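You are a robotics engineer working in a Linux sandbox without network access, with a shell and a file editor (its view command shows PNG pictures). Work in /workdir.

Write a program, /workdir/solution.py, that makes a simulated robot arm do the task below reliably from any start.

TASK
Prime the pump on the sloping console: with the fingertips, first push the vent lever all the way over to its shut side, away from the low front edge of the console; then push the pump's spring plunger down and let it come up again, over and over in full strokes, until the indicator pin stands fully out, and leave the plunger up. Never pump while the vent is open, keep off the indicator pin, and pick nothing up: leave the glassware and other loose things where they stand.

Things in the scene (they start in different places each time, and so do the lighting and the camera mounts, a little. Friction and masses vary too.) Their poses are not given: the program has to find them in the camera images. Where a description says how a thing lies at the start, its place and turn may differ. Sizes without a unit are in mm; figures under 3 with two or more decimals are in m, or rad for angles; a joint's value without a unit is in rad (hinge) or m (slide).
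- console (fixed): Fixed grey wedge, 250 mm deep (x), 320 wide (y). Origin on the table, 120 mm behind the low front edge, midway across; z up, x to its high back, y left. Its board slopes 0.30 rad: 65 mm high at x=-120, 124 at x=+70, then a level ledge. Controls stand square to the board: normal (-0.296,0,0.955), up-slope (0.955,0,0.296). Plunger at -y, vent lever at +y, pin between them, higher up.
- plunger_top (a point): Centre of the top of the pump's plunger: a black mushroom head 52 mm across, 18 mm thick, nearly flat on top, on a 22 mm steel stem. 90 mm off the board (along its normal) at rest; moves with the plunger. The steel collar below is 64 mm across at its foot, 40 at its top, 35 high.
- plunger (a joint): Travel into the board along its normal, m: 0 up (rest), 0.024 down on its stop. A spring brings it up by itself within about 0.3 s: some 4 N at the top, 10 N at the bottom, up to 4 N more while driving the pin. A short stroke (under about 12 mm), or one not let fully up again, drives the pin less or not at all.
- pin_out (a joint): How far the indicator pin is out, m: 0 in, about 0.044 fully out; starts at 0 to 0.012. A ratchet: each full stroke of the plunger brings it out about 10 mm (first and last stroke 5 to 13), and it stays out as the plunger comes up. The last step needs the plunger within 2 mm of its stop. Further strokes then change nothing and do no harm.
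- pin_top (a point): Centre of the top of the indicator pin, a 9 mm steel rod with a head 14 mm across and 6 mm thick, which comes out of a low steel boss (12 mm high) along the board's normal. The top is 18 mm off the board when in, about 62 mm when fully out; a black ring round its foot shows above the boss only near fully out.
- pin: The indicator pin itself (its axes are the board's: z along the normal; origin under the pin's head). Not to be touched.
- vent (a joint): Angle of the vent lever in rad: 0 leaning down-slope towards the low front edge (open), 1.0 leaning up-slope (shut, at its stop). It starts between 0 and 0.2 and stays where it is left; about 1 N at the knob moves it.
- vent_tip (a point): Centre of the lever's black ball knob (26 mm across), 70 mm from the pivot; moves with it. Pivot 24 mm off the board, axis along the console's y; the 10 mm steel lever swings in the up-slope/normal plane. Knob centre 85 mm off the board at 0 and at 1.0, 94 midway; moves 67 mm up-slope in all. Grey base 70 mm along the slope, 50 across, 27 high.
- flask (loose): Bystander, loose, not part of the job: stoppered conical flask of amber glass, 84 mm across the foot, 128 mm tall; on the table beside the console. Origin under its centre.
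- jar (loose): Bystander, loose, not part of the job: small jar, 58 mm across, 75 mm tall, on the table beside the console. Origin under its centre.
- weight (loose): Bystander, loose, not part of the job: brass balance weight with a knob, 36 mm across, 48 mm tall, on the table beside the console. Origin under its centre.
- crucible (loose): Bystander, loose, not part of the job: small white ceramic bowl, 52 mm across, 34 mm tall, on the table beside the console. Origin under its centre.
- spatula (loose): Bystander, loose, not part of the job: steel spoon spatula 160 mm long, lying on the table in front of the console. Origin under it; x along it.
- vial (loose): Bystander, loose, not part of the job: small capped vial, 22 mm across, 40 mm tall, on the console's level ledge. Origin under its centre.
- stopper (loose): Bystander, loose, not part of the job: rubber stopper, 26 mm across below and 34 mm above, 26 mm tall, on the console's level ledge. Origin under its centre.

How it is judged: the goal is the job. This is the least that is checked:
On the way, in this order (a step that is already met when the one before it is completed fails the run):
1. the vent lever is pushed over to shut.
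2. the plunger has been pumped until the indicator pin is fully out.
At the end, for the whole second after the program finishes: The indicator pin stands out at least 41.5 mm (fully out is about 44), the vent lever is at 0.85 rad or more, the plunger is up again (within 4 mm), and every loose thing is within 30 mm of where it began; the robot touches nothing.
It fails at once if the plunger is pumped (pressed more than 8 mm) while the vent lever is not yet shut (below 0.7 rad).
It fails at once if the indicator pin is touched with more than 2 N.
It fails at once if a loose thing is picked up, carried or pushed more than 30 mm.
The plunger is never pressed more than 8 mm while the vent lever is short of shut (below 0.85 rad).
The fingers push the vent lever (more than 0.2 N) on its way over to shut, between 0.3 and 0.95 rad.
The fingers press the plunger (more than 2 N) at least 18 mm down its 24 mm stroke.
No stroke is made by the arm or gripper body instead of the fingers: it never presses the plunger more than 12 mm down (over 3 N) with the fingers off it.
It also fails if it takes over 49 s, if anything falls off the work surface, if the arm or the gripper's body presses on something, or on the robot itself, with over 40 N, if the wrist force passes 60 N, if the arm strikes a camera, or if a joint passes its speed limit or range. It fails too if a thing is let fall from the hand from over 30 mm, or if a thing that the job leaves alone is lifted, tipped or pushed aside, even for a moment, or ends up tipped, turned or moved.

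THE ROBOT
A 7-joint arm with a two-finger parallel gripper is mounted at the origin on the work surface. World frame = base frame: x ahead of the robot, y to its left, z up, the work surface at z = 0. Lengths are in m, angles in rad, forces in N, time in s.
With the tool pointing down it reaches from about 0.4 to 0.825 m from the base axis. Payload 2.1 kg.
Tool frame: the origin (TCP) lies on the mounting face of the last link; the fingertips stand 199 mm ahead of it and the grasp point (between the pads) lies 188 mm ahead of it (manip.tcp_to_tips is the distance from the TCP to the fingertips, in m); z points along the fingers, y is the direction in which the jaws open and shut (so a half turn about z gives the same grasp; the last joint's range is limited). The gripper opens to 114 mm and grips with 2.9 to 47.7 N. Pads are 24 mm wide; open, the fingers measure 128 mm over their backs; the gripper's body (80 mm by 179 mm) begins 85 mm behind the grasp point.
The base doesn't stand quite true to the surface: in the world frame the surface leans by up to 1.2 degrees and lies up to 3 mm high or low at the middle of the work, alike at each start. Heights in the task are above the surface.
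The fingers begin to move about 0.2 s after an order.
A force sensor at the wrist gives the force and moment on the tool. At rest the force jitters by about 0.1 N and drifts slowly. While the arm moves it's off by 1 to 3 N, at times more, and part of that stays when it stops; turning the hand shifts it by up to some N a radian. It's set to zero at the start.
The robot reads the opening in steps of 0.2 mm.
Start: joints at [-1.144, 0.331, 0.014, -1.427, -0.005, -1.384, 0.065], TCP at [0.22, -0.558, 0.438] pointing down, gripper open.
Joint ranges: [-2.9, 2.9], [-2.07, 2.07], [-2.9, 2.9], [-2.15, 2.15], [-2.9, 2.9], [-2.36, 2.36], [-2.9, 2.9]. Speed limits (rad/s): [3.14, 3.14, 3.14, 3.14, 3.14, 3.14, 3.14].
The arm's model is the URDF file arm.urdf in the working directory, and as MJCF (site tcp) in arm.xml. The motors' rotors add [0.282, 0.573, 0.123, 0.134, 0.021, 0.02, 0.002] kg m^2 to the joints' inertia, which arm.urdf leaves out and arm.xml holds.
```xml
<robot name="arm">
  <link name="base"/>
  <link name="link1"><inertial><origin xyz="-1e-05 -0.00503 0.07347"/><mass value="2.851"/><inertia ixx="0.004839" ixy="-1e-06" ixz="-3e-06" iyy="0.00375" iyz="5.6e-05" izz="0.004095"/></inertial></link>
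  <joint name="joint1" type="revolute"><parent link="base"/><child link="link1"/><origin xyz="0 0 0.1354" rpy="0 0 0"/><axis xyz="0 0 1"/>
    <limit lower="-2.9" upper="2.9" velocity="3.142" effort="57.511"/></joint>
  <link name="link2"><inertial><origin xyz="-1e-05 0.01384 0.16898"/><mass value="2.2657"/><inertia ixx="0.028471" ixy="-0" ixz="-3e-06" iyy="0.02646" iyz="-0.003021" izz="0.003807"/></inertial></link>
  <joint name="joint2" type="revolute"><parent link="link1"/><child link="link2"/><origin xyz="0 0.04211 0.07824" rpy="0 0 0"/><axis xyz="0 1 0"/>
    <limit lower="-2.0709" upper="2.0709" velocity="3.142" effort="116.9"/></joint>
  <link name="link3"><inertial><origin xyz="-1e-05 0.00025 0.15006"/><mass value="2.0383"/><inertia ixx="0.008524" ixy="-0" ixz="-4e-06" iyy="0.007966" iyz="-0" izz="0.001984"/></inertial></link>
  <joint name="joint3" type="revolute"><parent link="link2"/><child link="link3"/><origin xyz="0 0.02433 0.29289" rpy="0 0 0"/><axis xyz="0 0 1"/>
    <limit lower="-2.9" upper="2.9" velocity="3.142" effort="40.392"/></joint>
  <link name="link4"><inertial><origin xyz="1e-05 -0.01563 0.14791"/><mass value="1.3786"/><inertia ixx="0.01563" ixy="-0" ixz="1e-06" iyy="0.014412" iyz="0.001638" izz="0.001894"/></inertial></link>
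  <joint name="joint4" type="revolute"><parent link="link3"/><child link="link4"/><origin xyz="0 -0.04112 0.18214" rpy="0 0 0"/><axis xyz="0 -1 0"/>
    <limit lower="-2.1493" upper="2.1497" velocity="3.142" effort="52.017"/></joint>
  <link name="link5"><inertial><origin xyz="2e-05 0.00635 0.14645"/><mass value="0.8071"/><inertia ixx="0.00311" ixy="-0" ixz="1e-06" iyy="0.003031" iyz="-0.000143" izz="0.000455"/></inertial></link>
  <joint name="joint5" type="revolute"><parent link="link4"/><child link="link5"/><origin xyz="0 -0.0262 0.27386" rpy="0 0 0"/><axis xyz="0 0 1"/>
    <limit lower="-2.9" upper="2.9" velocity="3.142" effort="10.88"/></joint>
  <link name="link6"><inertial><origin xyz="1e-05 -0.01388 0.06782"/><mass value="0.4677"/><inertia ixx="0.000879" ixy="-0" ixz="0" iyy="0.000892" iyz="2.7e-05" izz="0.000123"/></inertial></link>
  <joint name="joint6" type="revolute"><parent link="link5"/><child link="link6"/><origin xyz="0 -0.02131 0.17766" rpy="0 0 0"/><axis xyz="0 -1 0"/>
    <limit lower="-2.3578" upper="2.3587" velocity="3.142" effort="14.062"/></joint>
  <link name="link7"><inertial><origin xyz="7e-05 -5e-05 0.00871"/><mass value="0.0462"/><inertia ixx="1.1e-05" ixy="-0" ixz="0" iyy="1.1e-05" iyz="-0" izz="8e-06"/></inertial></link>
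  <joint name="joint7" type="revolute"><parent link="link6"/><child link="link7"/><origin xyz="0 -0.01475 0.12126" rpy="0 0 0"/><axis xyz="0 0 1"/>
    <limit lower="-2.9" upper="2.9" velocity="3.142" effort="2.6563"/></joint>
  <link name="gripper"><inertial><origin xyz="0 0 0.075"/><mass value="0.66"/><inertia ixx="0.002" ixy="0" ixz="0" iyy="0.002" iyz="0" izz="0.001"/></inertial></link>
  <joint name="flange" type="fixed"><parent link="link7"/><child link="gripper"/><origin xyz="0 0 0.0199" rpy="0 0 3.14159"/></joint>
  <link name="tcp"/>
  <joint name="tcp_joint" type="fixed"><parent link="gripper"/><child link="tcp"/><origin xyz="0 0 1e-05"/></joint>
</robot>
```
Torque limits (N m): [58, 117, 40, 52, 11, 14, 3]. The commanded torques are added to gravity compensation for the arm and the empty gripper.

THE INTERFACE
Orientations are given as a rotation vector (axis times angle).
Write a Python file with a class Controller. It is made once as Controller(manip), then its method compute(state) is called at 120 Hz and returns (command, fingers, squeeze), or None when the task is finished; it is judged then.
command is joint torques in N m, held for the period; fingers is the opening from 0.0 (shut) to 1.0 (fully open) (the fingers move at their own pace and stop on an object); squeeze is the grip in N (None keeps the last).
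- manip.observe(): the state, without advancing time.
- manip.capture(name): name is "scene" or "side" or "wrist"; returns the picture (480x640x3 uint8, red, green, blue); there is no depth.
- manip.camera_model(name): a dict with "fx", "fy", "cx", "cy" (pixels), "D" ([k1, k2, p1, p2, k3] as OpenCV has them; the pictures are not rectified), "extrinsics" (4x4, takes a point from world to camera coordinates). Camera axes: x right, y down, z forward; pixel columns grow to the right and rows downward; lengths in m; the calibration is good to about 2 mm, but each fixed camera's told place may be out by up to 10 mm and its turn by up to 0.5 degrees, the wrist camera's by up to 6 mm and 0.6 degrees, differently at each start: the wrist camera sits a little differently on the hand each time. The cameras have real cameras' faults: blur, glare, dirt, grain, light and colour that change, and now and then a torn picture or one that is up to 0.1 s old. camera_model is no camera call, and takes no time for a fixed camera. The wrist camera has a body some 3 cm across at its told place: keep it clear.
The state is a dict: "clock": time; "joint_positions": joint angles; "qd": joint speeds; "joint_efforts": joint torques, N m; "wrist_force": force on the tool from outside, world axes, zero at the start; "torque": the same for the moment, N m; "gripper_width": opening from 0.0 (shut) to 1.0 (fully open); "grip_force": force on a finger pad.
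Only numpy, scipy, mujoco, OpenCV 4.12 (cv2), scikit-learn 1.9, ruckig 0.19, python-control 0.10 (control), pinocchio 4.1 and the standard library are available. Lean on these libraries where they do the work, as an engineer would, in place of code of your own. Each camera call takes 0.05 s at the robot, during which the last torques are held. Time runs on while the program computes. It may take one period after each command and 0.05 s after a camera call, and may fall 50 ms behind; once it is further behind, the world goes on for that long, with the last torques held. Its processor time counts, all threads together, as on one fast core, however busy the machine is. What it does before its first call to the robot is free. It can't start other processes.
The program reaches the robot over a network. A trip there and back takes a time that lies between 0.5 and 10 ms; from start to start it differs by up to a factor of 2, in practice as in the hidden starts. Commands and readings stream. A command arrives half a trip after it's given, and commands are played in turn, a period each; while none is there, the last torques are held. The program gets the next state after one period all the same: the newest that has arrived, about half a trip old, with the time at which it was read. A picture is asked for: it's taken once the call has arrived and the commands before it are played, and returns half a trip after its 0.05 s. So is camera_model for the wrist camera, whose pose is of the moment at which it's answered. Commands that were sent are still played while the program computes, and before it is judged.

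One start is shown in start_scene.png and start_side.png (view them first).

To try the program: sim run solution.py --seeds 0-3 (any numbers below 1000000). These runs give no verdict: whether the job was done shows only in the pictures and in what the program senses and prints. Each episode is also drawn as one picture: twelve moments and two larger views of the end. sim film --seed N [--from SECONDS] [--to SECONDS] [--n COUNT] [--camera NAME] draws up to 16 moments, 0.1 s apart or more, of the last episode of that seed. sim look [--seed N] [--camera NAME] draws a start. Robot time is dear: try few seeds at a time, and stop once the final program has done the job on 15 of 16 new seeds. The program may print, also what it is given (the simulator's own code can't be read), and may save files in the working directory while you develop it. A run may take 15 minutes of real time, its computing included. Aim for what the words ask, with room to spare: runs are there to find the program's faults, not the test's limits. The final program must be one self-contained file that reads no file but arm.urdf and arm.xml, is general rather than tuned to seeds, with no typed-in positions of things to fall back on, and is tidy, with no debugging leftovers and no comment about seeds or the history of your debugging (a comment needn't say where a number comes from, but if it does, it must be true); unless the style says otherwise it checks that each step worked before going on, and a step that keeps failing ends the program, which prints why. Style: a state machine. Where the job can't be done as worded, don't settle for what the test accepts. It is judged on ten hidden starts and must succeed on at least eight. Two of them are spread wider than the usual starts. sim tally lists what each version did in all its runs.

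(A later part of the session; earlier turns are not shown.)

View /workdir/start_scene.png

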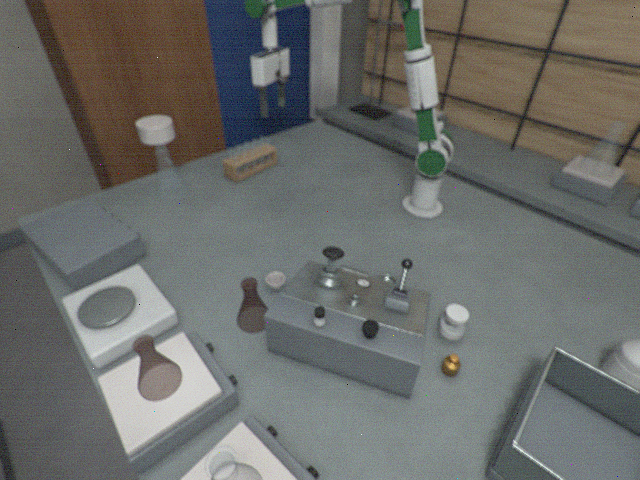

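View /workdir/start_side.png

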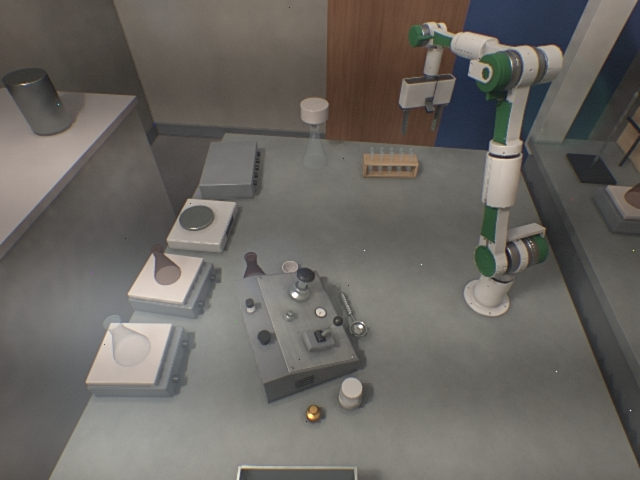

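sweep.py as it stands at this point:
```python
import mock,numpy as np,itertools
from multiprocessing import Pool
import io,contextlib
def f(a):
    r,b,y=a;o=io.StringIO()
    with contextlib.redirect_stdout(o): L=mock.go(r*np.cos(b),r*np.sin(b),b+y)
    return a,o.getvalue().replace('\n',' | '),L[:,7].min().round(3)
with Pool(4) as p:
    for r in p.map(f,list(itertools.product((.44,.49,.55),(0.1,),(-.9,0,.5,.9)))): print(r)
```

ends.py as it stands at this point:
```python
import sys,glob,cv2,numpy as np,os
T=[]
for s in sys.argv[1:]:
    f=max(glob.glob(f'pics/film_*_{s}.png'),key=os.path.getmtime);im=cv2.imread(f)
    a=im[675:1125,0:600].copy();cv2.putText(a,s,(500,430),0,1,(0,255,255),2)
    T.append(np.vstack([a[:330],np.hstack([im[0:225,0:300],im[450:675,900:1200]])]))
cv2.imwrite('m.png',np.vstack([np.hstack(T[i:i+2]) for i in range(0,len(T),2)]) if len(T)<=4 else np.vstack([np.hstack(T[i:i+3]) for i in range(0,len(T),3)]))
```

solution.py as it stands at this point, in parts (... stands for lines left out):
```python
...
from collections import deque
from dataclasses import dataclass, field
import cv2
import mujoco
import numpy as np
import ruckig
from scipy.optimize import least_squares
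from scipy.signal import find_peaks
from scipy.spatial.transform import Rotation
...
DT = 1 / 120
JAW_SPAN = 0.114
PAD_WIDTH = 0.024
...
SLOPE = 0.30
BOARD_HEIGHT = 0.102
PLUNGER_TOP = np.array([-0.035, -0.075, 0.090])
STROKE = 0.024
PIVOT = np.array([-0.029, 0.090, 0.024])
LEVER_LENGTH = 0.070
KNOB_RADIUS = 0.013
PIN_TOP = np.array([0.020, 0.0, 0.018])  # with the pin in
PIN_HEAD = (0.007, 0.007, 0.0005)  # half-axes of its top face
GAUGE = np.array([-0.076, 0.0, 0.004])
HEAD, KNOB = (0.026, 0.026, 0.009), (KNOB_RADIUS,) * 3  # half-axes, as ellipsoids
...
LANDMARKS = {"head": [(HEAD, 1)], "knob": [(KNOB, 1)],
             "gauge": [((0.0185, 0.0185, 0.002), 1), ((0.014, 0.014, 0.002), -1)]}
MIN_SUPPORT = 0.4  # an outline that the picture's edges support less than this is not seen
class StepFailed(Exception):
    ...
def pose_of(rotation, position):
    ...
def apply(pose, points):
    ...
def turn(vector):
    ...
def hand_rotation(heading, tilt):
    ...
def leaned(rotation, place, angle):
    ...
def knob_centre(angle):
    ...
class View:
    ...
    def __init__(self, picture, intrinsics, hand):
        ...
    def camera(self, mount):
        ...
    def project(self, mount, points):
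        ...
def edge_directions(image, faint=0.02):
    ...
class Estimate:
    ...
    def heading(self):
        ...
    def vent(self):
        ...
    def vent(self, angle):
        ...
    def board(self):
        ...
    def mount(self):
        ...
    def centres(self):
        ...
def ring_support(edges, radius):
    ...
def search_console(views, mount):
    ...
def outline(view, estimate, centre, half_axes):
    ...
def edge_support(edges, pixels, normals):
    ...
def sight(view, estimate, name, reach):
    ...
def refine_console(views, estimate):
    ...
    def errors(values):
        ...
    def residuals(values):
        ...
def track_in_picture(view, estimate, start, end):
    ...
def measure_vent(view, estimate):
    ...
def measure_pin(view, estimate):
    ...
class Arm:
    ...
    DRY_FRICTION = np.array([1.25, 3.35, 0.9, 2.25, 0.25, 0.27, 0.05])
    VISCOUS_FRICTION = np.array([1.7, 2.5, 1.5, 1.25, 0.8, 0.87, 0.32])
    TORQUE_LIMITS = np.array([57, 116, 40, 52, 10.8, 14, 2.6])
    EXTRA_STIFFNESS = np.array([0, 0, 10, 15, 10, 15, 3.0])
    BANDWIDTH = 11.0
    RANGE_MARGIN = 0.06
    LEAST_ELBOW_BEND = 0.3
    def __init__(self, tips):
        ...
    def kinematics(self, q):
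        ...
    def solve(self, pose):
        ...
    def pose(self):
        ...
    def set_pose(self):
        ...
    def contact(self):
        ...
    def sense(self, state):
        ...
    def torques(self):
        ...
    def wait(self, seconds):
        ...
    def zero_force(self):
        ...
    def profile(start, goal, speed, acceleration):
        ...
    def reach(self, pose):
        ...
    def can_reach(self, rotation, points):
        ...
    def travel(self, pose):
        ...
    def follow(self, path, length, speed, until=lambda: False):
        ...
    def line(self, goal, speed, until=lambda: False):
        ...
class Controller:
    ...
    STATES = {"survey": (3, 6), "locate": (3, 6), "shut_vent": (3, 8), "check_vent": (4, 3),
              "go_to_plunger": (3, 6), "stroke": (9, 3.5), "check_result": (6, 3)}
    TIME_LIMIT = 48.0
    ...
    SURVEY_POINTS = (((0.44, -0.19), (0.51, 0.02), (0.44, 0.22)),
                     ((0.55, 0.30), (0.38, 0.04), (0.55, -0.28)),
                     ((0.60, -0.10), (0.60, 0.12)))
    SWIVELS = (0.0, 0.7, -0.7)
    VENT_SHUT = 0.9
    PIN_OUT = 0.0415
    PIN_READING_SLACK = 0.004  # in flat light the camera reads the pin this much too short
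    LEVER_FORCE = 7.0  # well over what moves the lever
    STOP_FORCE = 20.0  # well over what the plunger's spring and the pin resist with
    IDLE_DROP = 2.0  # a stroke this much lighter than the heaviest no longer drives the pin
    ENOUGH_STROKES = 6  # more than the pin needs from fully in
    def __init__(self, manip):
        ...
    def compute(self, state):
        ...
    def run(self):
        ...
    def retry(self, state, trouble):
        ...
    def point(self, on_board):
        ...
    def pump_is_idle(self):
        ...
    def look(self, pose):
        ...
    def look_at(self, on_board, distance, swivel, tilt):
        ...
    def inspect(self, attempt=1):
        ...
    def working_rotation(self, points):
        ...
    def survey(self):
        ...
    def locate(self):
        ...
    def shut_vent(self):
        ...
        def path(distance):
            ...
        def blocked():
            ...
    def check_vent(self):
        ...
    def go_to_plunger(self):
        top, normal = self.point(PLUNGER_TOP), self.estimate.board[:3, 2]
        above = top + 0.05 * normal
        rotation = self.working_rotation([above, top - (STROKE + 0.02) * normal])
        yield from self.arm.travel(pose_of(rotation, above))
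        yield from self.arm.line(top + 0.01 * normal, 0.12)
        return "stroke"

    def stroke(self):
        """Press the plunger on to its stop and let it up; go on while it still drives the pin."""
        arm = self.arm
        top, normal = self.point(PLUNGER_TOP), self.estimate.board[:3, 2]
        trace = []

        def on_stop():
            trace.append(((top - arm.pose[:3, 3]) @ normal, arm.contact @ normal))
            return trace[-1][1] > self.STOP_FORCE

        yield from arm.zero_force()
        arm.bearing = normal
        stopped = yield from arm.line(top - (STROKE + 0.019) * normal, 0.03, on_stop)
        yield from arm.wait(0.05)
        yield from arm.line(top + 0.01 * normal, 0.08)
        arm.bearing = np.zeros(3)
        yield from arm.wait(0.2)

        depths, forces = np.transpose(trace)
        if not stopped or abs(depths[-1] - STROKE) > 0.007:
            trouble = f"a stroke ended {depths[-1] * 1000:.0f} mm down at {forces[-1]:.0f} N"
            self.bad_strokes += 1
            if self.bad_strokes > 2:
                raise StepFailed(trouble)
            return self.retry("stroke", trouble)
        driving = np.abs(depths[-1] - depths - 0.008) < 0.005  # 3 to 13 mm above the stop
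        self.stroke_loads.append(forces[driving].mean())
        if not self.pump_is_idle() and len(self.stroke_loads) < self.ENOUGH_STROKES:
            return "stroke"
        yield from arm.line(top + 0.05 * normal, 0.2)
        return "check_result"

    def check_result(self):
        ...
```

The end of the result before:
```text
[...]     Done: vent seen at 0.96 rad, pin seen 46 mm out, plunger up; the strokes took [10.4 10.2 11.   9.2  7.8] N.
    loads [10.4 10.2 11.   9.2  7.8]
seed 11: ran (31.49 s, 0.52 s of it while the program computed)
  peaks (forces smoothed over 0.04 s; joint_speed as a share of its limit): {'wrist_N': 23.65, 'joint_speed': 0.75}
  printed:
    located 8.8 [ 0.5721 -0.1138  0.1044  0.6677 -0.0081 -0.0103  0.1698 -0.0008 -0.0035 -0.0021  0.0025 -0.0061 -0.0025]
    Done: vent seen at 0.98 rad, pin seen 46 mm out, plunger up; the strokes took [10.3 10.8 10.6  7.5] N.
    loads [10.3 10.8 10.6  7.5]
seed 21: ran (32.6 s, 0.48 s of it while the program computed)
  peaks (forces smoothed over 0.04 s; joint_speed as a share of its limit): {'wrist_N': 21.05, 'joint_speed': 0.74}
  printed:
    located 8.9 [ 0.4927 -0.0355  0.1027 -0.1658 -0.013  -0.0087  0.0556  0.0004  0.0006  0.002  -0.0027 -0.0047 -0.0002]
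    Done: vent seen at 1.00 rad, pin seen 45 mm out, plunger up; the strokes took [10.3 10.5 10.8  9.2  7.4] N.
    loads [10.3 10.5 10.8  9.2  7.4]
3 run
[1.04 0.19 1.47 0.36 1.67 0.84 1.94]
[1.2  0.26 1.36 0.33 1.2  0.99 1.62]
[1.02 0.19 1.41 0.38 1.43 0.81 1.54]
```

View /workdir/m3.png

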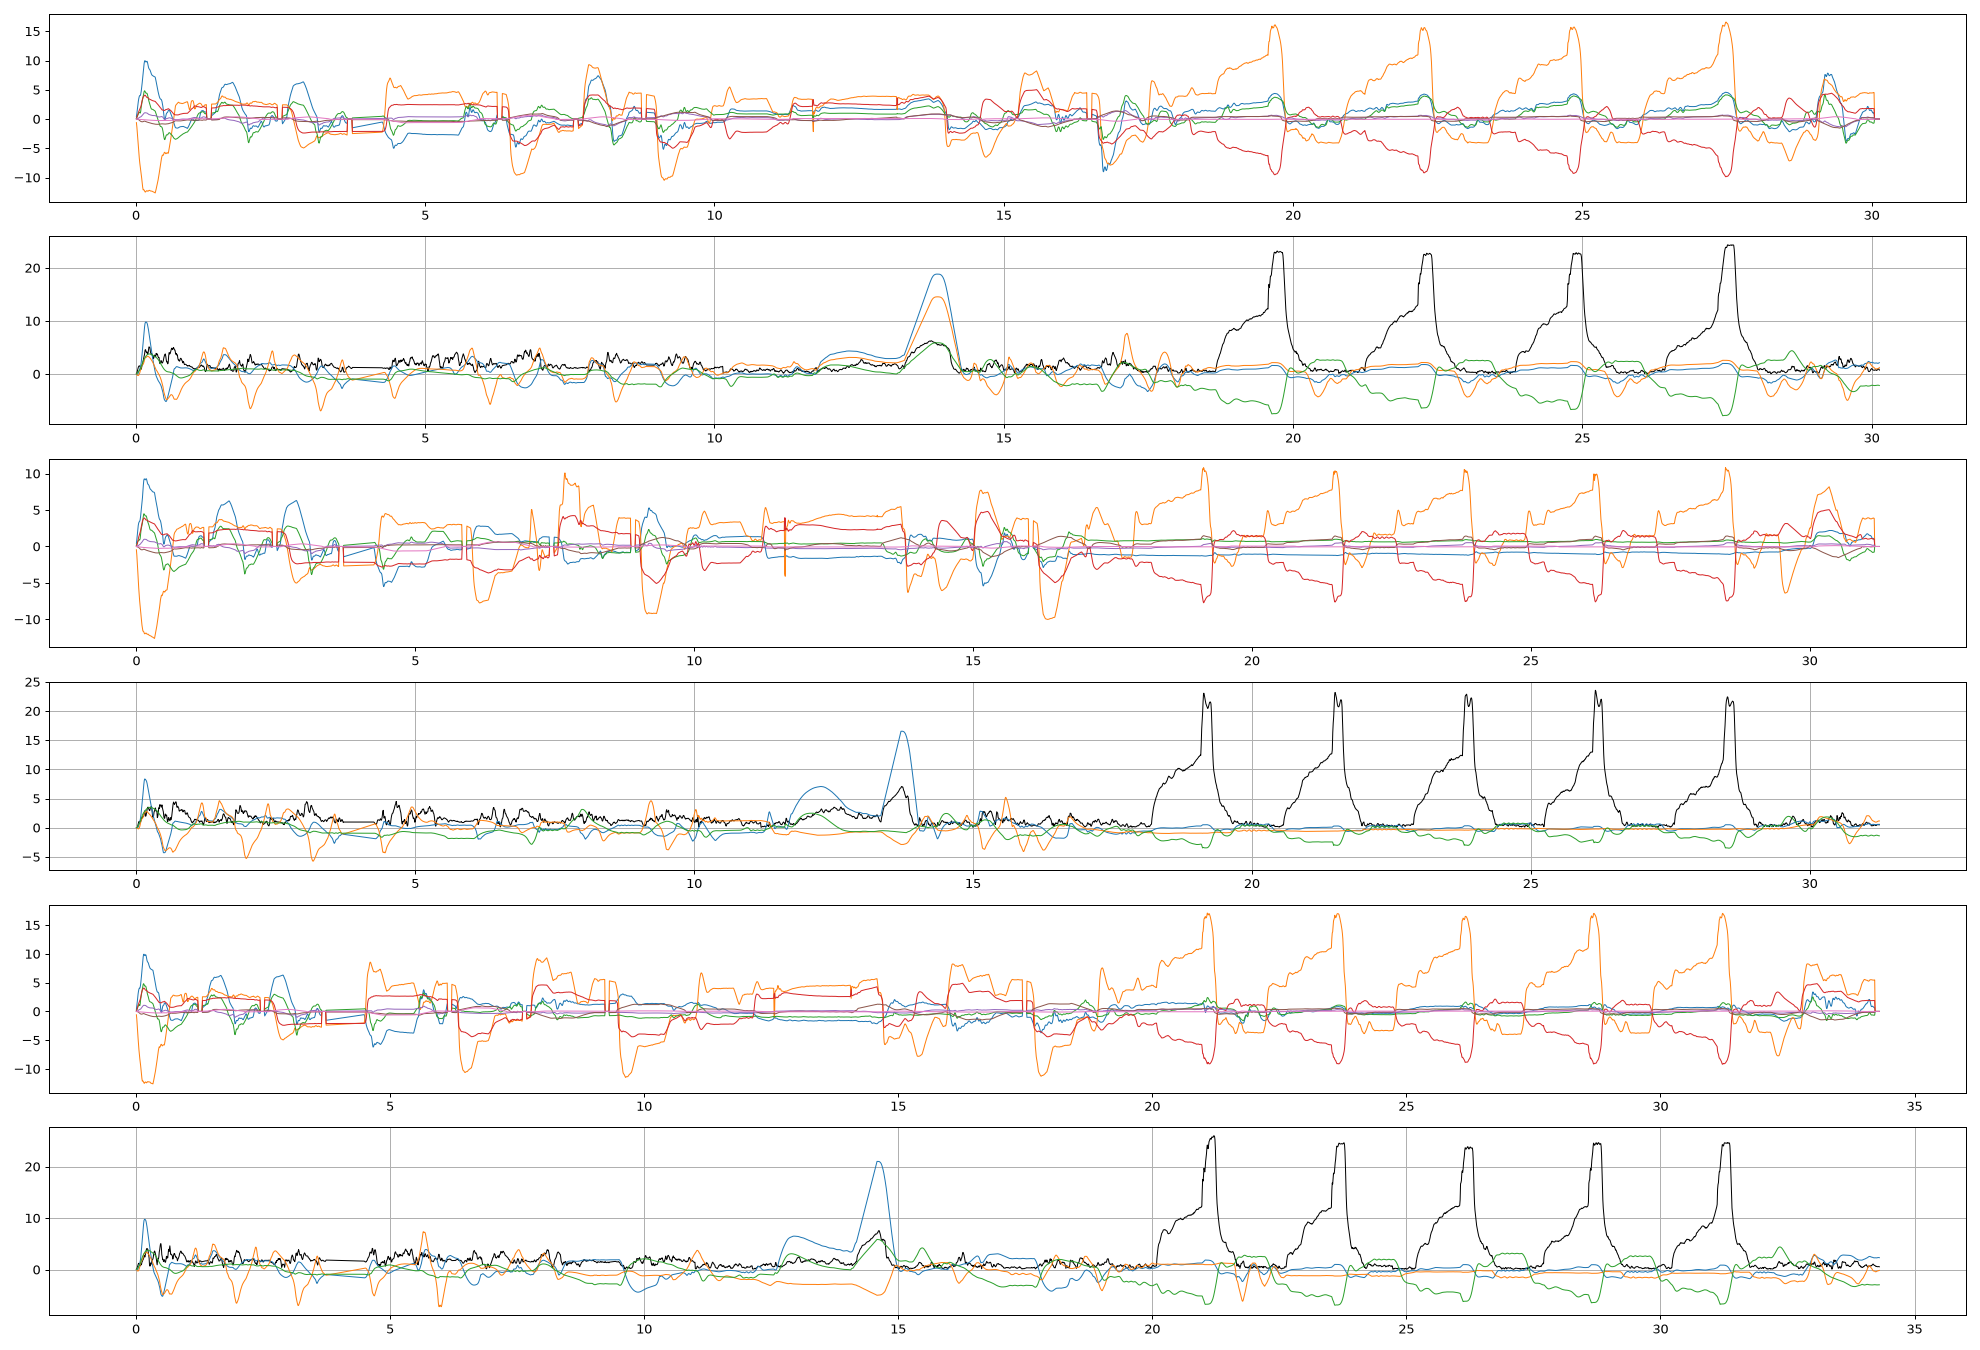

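```bash
cd /workdir; python - <<'E'
s=open('solution.py').read()
def rep(a,b):
    global s
    assert s.count(a)==1,a
    s=s.replace(a,b)
rep('''        arm = self.arm
        top, normal = self.point(PLUNGER_TOP), self.estimate.board[:3, 2]
''','''        arm, normal = self.arm, self.estimate.board[:3, 2]
        edge = PAD_WIDTH / 2 * abs(arm.set_pose[:3, 0] @ normal)  # a tilted fingertip lands early
        top = self.point(PLUNGER_TOP) + edge * normal
''')
rep('yield from self.arm.line(top + 0.01 * normal, 0.12)','yield from self.arm.line(top + 0.015 * normal, 0.12)')
rep('yield from arm.line(top + 0.01 * normal, 0.08)','yield from arm.line(top + 0.012 * normal, 0.08)')
open('solution.py','w').write(s)
E
awk 'length>100' solution.py; python sweep.py | cut -c1-110; md5sum solution.py; sim run solution.py --seeds 3000-3003 | grep -v drawn; python ends.py 3000 3001 3002 3003
```

View /workdir/m.png

```text
((0.44, 0.1, -0.9), 'vent 1.0000274972111625 15.42499999999409 | T 34.50833333331007 Fmax 24.784933766724418 |
((0.44, 0.1, 0), 'vent 1.0000342486519056 15.36666666666081 | T 34.58333333331 Fmax 24.27041313343021 | ', np.
((0.44, 0.1, 0.5), 'vent 1.0000359803400443 15.141666666661015 | T 34.53333333331005 Fmax 23.80655523303687 | 
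((0.44, 0.1, 0.9), 'vent 1.0000357025716904 14.624999999994818 | T 34.283333333310274 Fmax 22.761062866738666 
((0.49, 0.1, -0.9), 'vent 1.0000282605349384 15.241666666660924 | T 34.62499999997663 Fmax 28.295398812551767 
((0.49, 0.1, 0), 'vent 1.000030769171499 15.558333333327303 | T 34.949999999976335 Fmax 24.54706215871301 | ',
((0.49, 0.1, 0.5), 'vent 1.0000325141006101 15.358333333327485 | T 34.774999999976494 Fmax 23.056025786427604 
((0.49, 0.1, 0.9), 'vent 1.0000318821396803 14.733333333328053 | T 34.42499999997681 Fmax 22.342735285031157 |
((0.55, 0.1, -0.9), 'vent 1.000029266704608 15.058333333327758 | T 34.74999999997652 Fmax 26.83198958370069 | 
((0.55, 0.1, 0), 'vent 1.0000274228568096 15.808333333327075 | T 35.383333333309274 Fmax 26.684802872511632 | 
((0.55, 0.1, 0.5), 'vent 1.0000282833199847 15.68333333332719 | T 35.26666666664271 Fmax 22.80941600729368 | '
((0.55, 0.1, 0.9), 'vent 1.0000282440864618 14.949999999994523 | T 34.70833333330989 Fmax 22.65418201689959 | 
04b059076b89dad2e7020edae64b9a5a  solution.py
seed 3000: ran (30.9 s, 0.28 s of it while the program computed)
  peaks (forces smoothed over 0.04 s; joint_speed as a share of its limit): {'wrist_N': 20.78, 'joint_speed': 0.75}
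  printed:
    Done: vent seen at 0.98 rad, pin seen 45 mm out, plunger up; the strokes took [10.  10.6 10.4  7.2] N.
seed 3001: ran (33.99 s, 0.38 s of it while the program computed)
  peaks (forces smoothed over 0.04 s; joint_speed as a share of its limit): {'wrist_N': 20.85, 'joint_speed': 0.75}
  printed:
    Done: vent seen at 1.00 rad, pin seen 45 mm out, plunger up; the strokes took [10.2 11.  10.1 10.5  7.7] N.
seed 3002: ran (34.16 s, 0.38 s of it while the program computed)
  peaks (forces smoothed over 0.04 s; joint_speed as a share of its limit): {'wrist_N': 24.75, 'joint_speed': 0.75}
  printed:
    Done: vent seen at 0.98 rad, pin seen 45 mm out, plunger up; the strokes took [10.7 10.5 10.6 10.5  7.5] N.
seed 3003: ran (33.87 s, 0.38 s of it while the program computed)
  peaks (forces smoothed over 0.04 s; joint_speed as a share of its limit): {'wrist_N': 22.45, 'joint_speed': 0.75}
  printed:
    Done: vent seen at 0.98 rad, pin seen 47 mm out, plunger up; the strokes took [10.1 10.6 10.5 10.5  7.6] N.
4 run
```

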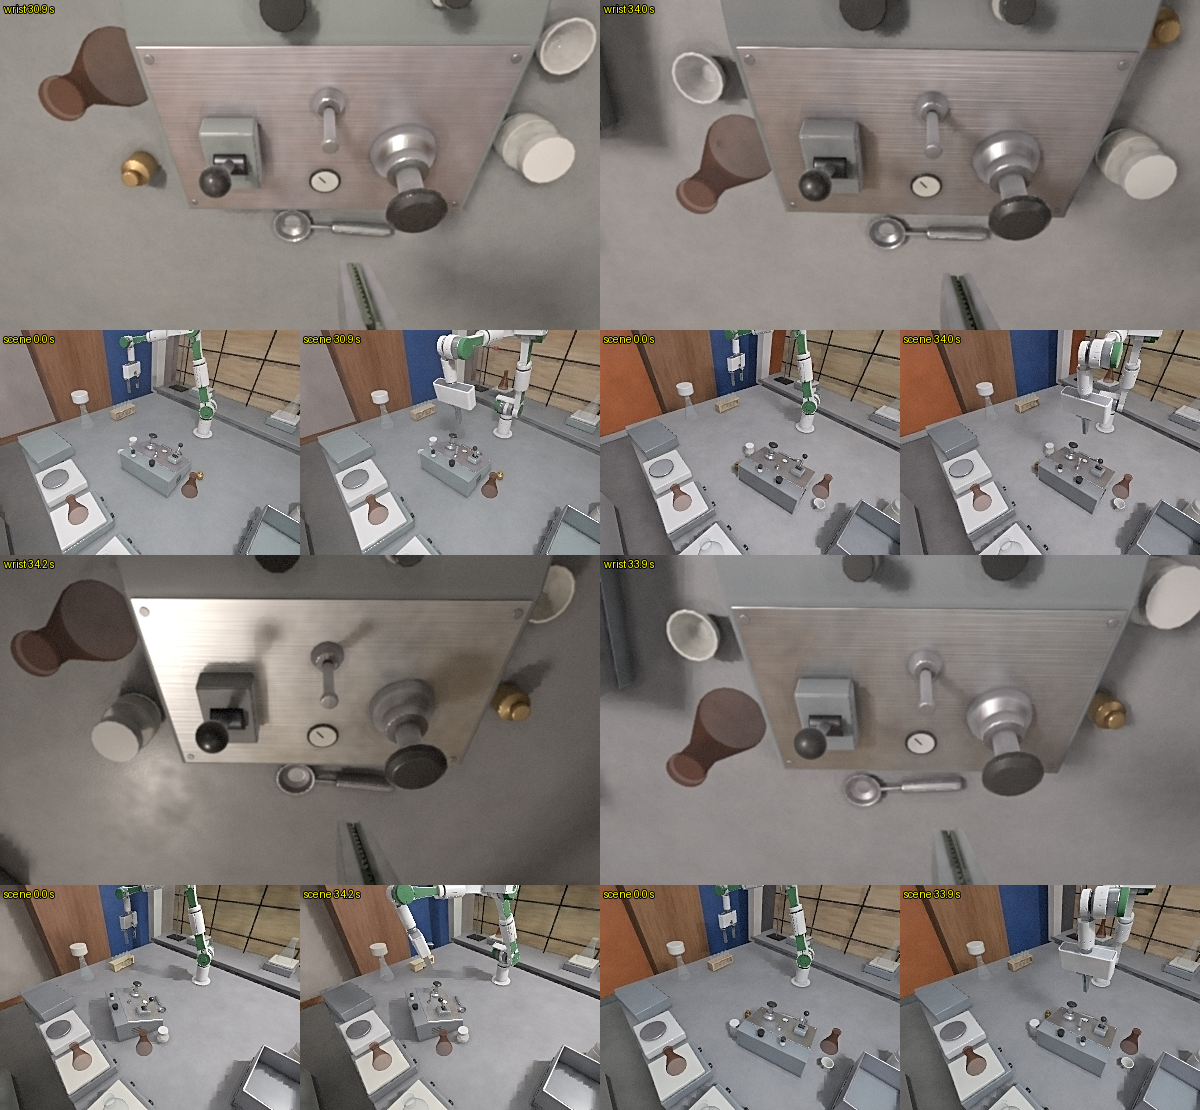

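```bash
cd /workdir; sim run solution.py --seeds 3004-3009 | grep -v drawn; python ends.py 3004 3005 3006 3007 3008 3009
```

View /workdir/m.png

```text
seed 3004: ran (31.82 s, 0.56 s of it while the program computed)
  peaks (forces smoothed over 0.04 s; joint_speed as a share of its limit): {'wrist_N': 23.01, 'joint_speed': 0.76}
  printed:
    Done: vent seen at 0.98 rad, pin seen 46 mm out, plunger up; the strokes took [10.4 10.8 10.4  7.1] N.
seed 3005: ran (32.61 s, 0.59 s of it while the program computed)
  peaks (forces smoothed over 0.04 s; joint_speed as a share of its limit): {'wrist_N': 24.9, 'joint_speed': 0.75}
  printed:
    Done: vent seen at 0.98 rad, pin seen 45 mm out, plunger up; the strokes took [10.6 10.  10.6  7.6] N.
seed 3006: ran (35.37 s, 0.53 s of it while the program computed)
  peaks (forces smoothed over 0.04 s; joint_speed as a share of its limit): {'wrist_N': 24.49, 'joint_speed': 0.75}
  printed:
    Done: vent seen at 0.98 rad, pin seen 45 mm out, plunger up; the strokes took [10.7 10.7 10.3 10.7  7.1] N.
seed 3007: ran (34.56 s, 0.62 s of it while the program computed)
  peaks (forces smoothed over 0.04 s; joint_speed as a share of its limit): {'wrist_N': 24.93, 'joint_speed': 0.74}
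  printed:
    Done: vent seen at 0.96 rad, pin seen 46 mm out, plunger up; the strokes took [10.6 10.3 10.2  9.6  7.2] N.
seed 3008: ran (34.56 s, 0.92 s of it while the program computed)
  peaks (forces smoothed over 0.04 s; joint_speed as a share of its limit): {'wrist_N': 21.74, 'joint_speed': 0.75}
  printed:
    Done: vent seen at 0.98 rad, pin seen 46 mm out, plunger up; the strokes took [10.5 10.5 10.6  9.   7.3] N.
seed 3009: ran (33.76 s, 0.65 s of it while the program computed)
  peaks (forces smoothed over 0.04 s; joint_speed as a share of its limit): {'wrist_N': 21.43, 'joint_speed': 0.74}
  printed:
    Done: vent seen at 0.96 rad, pin seen 43 mm out, plunger up; the strokes took [10.2 10.2 10.8  9.1  7.7] N.
6 run
```

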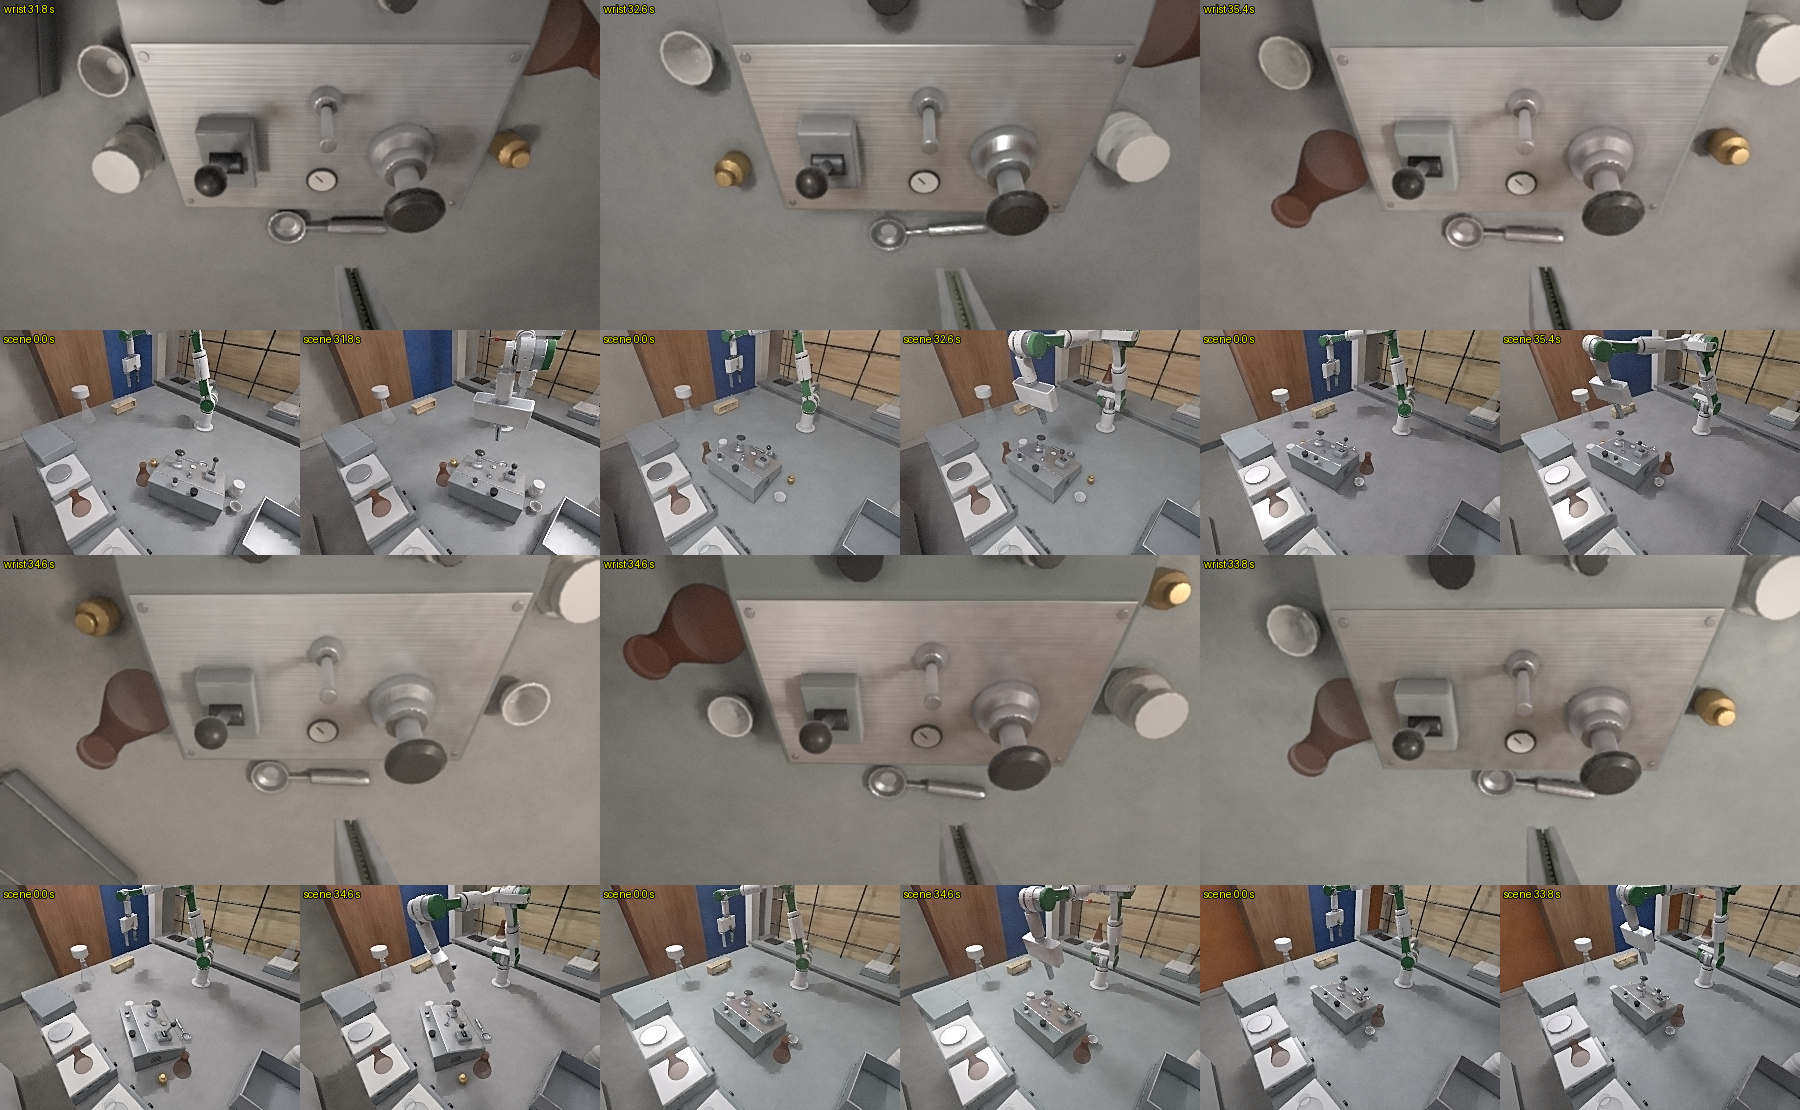

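```bash
cd /workdir; sim run solution.py --seeds 3010-3015 | grep -v drawn; python ends.py 3010 3011 3012 3013 3014 3015; sim film --seed 3010 --from 10.5 --to 22 --n 16 --camera side; sim tally | tail -30
```

View /workdir/m.png

```text
seed 3010: ran (35.24 s, 0.97 s of it while the program computed)
  peaks (forces smoothed over 0.04 s; joint_speed as a share of its limit): {'wrist_N': 24.83, 'joint_speed': 0.74}
  printed:
    Done: vent seen at 0.98 rad, pin seen 45 mm out, plunger up; the strokes took [10.5 10.7 10.5 10.3  7.8] N.
seed 3011: ran (34.71 s, 0.52 s of it while the program computed)
  peaks (forces smoothed over 0.04 s; joint_speed as a share of its limit): {'wrist_N': 24.72, 'joint_speed': 0.74}
  printed:
    Done: vent seen at 0.96 rad, pin seen 45 mm out, plunger up; the strokes took [10.5 10.7 10.6  9.   7.4] N.
seed 3012: ran (31.74 s, 0.48 s of it while the program computed)
  peaks (forces smoothed over 0.04 s; joint_speed as a share of its limit): {'wrist_N': 22.14, 'joint_speed': 0.75}
  printed:
    Done: vent seen at 0.98 rad, pin seen 46 mm out, plunger up; the strokes took [10.2 10.4 10.8  7.6] N.
seed 3013: ran (31.49 s, 0.39 s of it while the program computed)
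  peaks (forces smoothed over 0.04 s; joint_speed as a share of its limit): {'wrist_N': 23.62, 'joint_speed': 0.74}
  printed:
    Done: vent seen at 0.96 rad, pin seen 46 mm out, plunger up; the strokes took [10.3 10.9 10.4  7.3] N.
seed 3014: ran (34.77 s, 0.57 s of it while the program computed)
  peaks (forces smoothed over 0.04 s; joint_speed as a share of its limit): {'wrist_N': 22.31, 'joint_speed': 0.76}
  printed:
    Done: vent seen at 0.98 rad, pin seen 48 mm out, plunger up; the strokes took [10.2 10.3 10.5 10.5  7.6] N.
seed 3015: ran (34.87 s, 0.83 s of it while the program computed)
  peaks (forces smoothed over 0.04 s; joint_speed as a share of its limit): {'wrist_N': 24.67, 'joint_speed': 0.74}
  printed:
    Done: vent seen at 0.98 rad, pin seen 45 mm out, plunger up; the strokes took [10.7 10.5 10.2 10.6  7.3] N.
6 run
picture: /workdir/pics/part_1_3010.png
version 1, probe.py: 1 runs, on seeds 0; peak wrist force 1 N, highest fall 0 mm, largest shift of a thing to be left alone 0 mm
version 2, explore.py: 2 runs, on seeds 0-1; peak wrist force 2 N, highest fall 0 mm, largest shift of a thing to be left alone 0 mm
version 3, dev.py: 3 runs, on seeds 2-4; peak wrist force 25 N, highest fall 0 mm, largest shift of a thing to be left alone 0 mm
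version 4, dev.py: 4 runs, on seeds 5,11-12,14; peak wrist force 26 N, highest fall 0 mm, largest shift of a thing to be left alone 0 mm
version 5, dev.py: 3 runs, on seeds 8,11,21; peak wrist force 24 N, highest fall 0 mm, largest shift of a thing to be left alone 0 mm
version 6, dev.py: 2 runs, on seeds 11,21; peak wrist force 25 N, highest fall 0 mm, largest shift of a thing to be left alone 0 mm
version 7, solution.py: 4 runs, on seeds 1000-1003; peak wrist force 26 N, highest fall 0 mm, largest shift of a thing to be left alone 0 mm
version 8, dev.py: 1 runs, on seeds 1003; peak wrist force 20 N, highest fall 0 mm, largest shift of a thing to be left alone 0 mm
version 9, solution.py: 11 runs, on seeds 1003,2000-2009; peak wrist force 32 N, highest fall 0 mm, largest shift of a thing to be left alone 0 mm
version 10, dev.py: 1 runs, on seeds 2004; peak wrist force 28 N, highest fall 0 mm, largest shift of a thing to be left alone 0 mm
version 11, dev.py: 3 runs, on seeds 11,21,2004; peak wrist force 25 N, highest fall 0 mm, largest shift of a thing to be left alone 0 mm
version 12, solution.py as it stands: 16 runs, on seeds 3000-3015; peak wrist force 25 N, highest fall 0 mm, largest shift of a thing to be left alone 0 mm
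```

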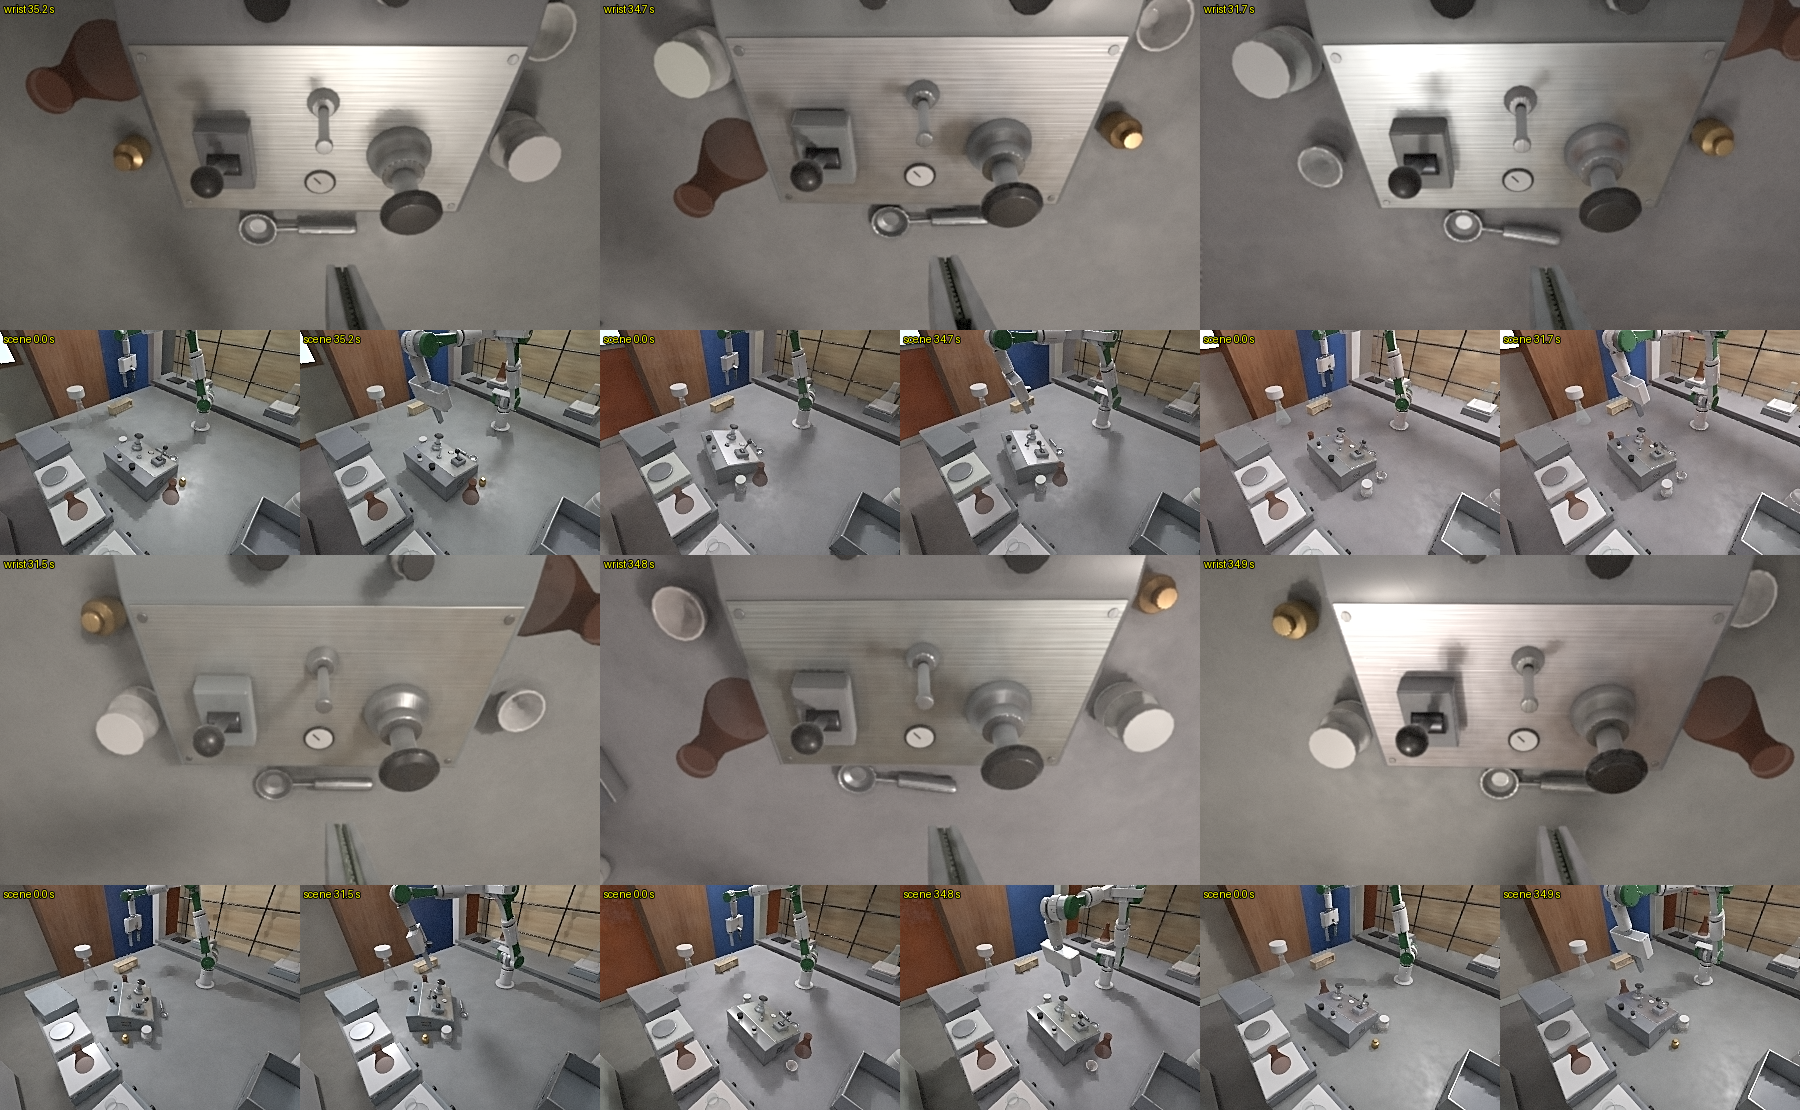

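View /workdir/pics/part_1_3010.png

```bash
cd /workdir; md5sum solution.py; grep -niE "seed|debug|DEV|pickle|open\(" solution.py; grep -n "print(" solution.py; mkdir -p scratch; mv probe.py explore.py dev.py tail.py t.py t2.py lin.py mock.py sweep.py sheet.py ends.py m*.png data old looks scratch/; rm -rf __pycache__; ls
```

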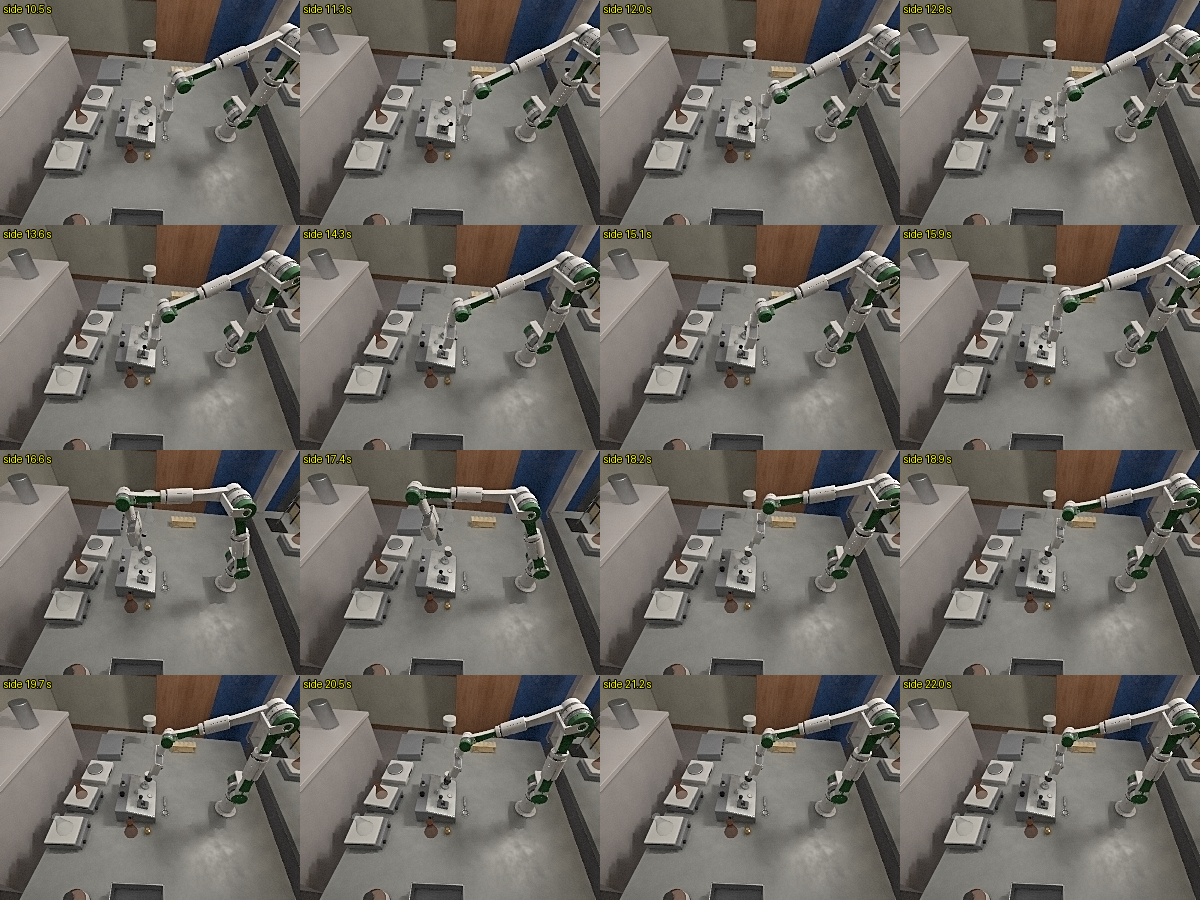

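```text
04b059076b89dad2e7020edae64b9a5a  solution.py
501:            print(f"Gave up in state '{state}': {failure}")
508:        print(f"{self.arm.state['clock']:.1f} s: {trouble}")
678:        print(f"Done: vent seen at {vent:.2f} rad, pin seen {pin * 1000:.0f} mm out, plunger up; "
arm.urdf
arm.xml
pics
scratch
solution.py
start_scene.png
start_side.png
```

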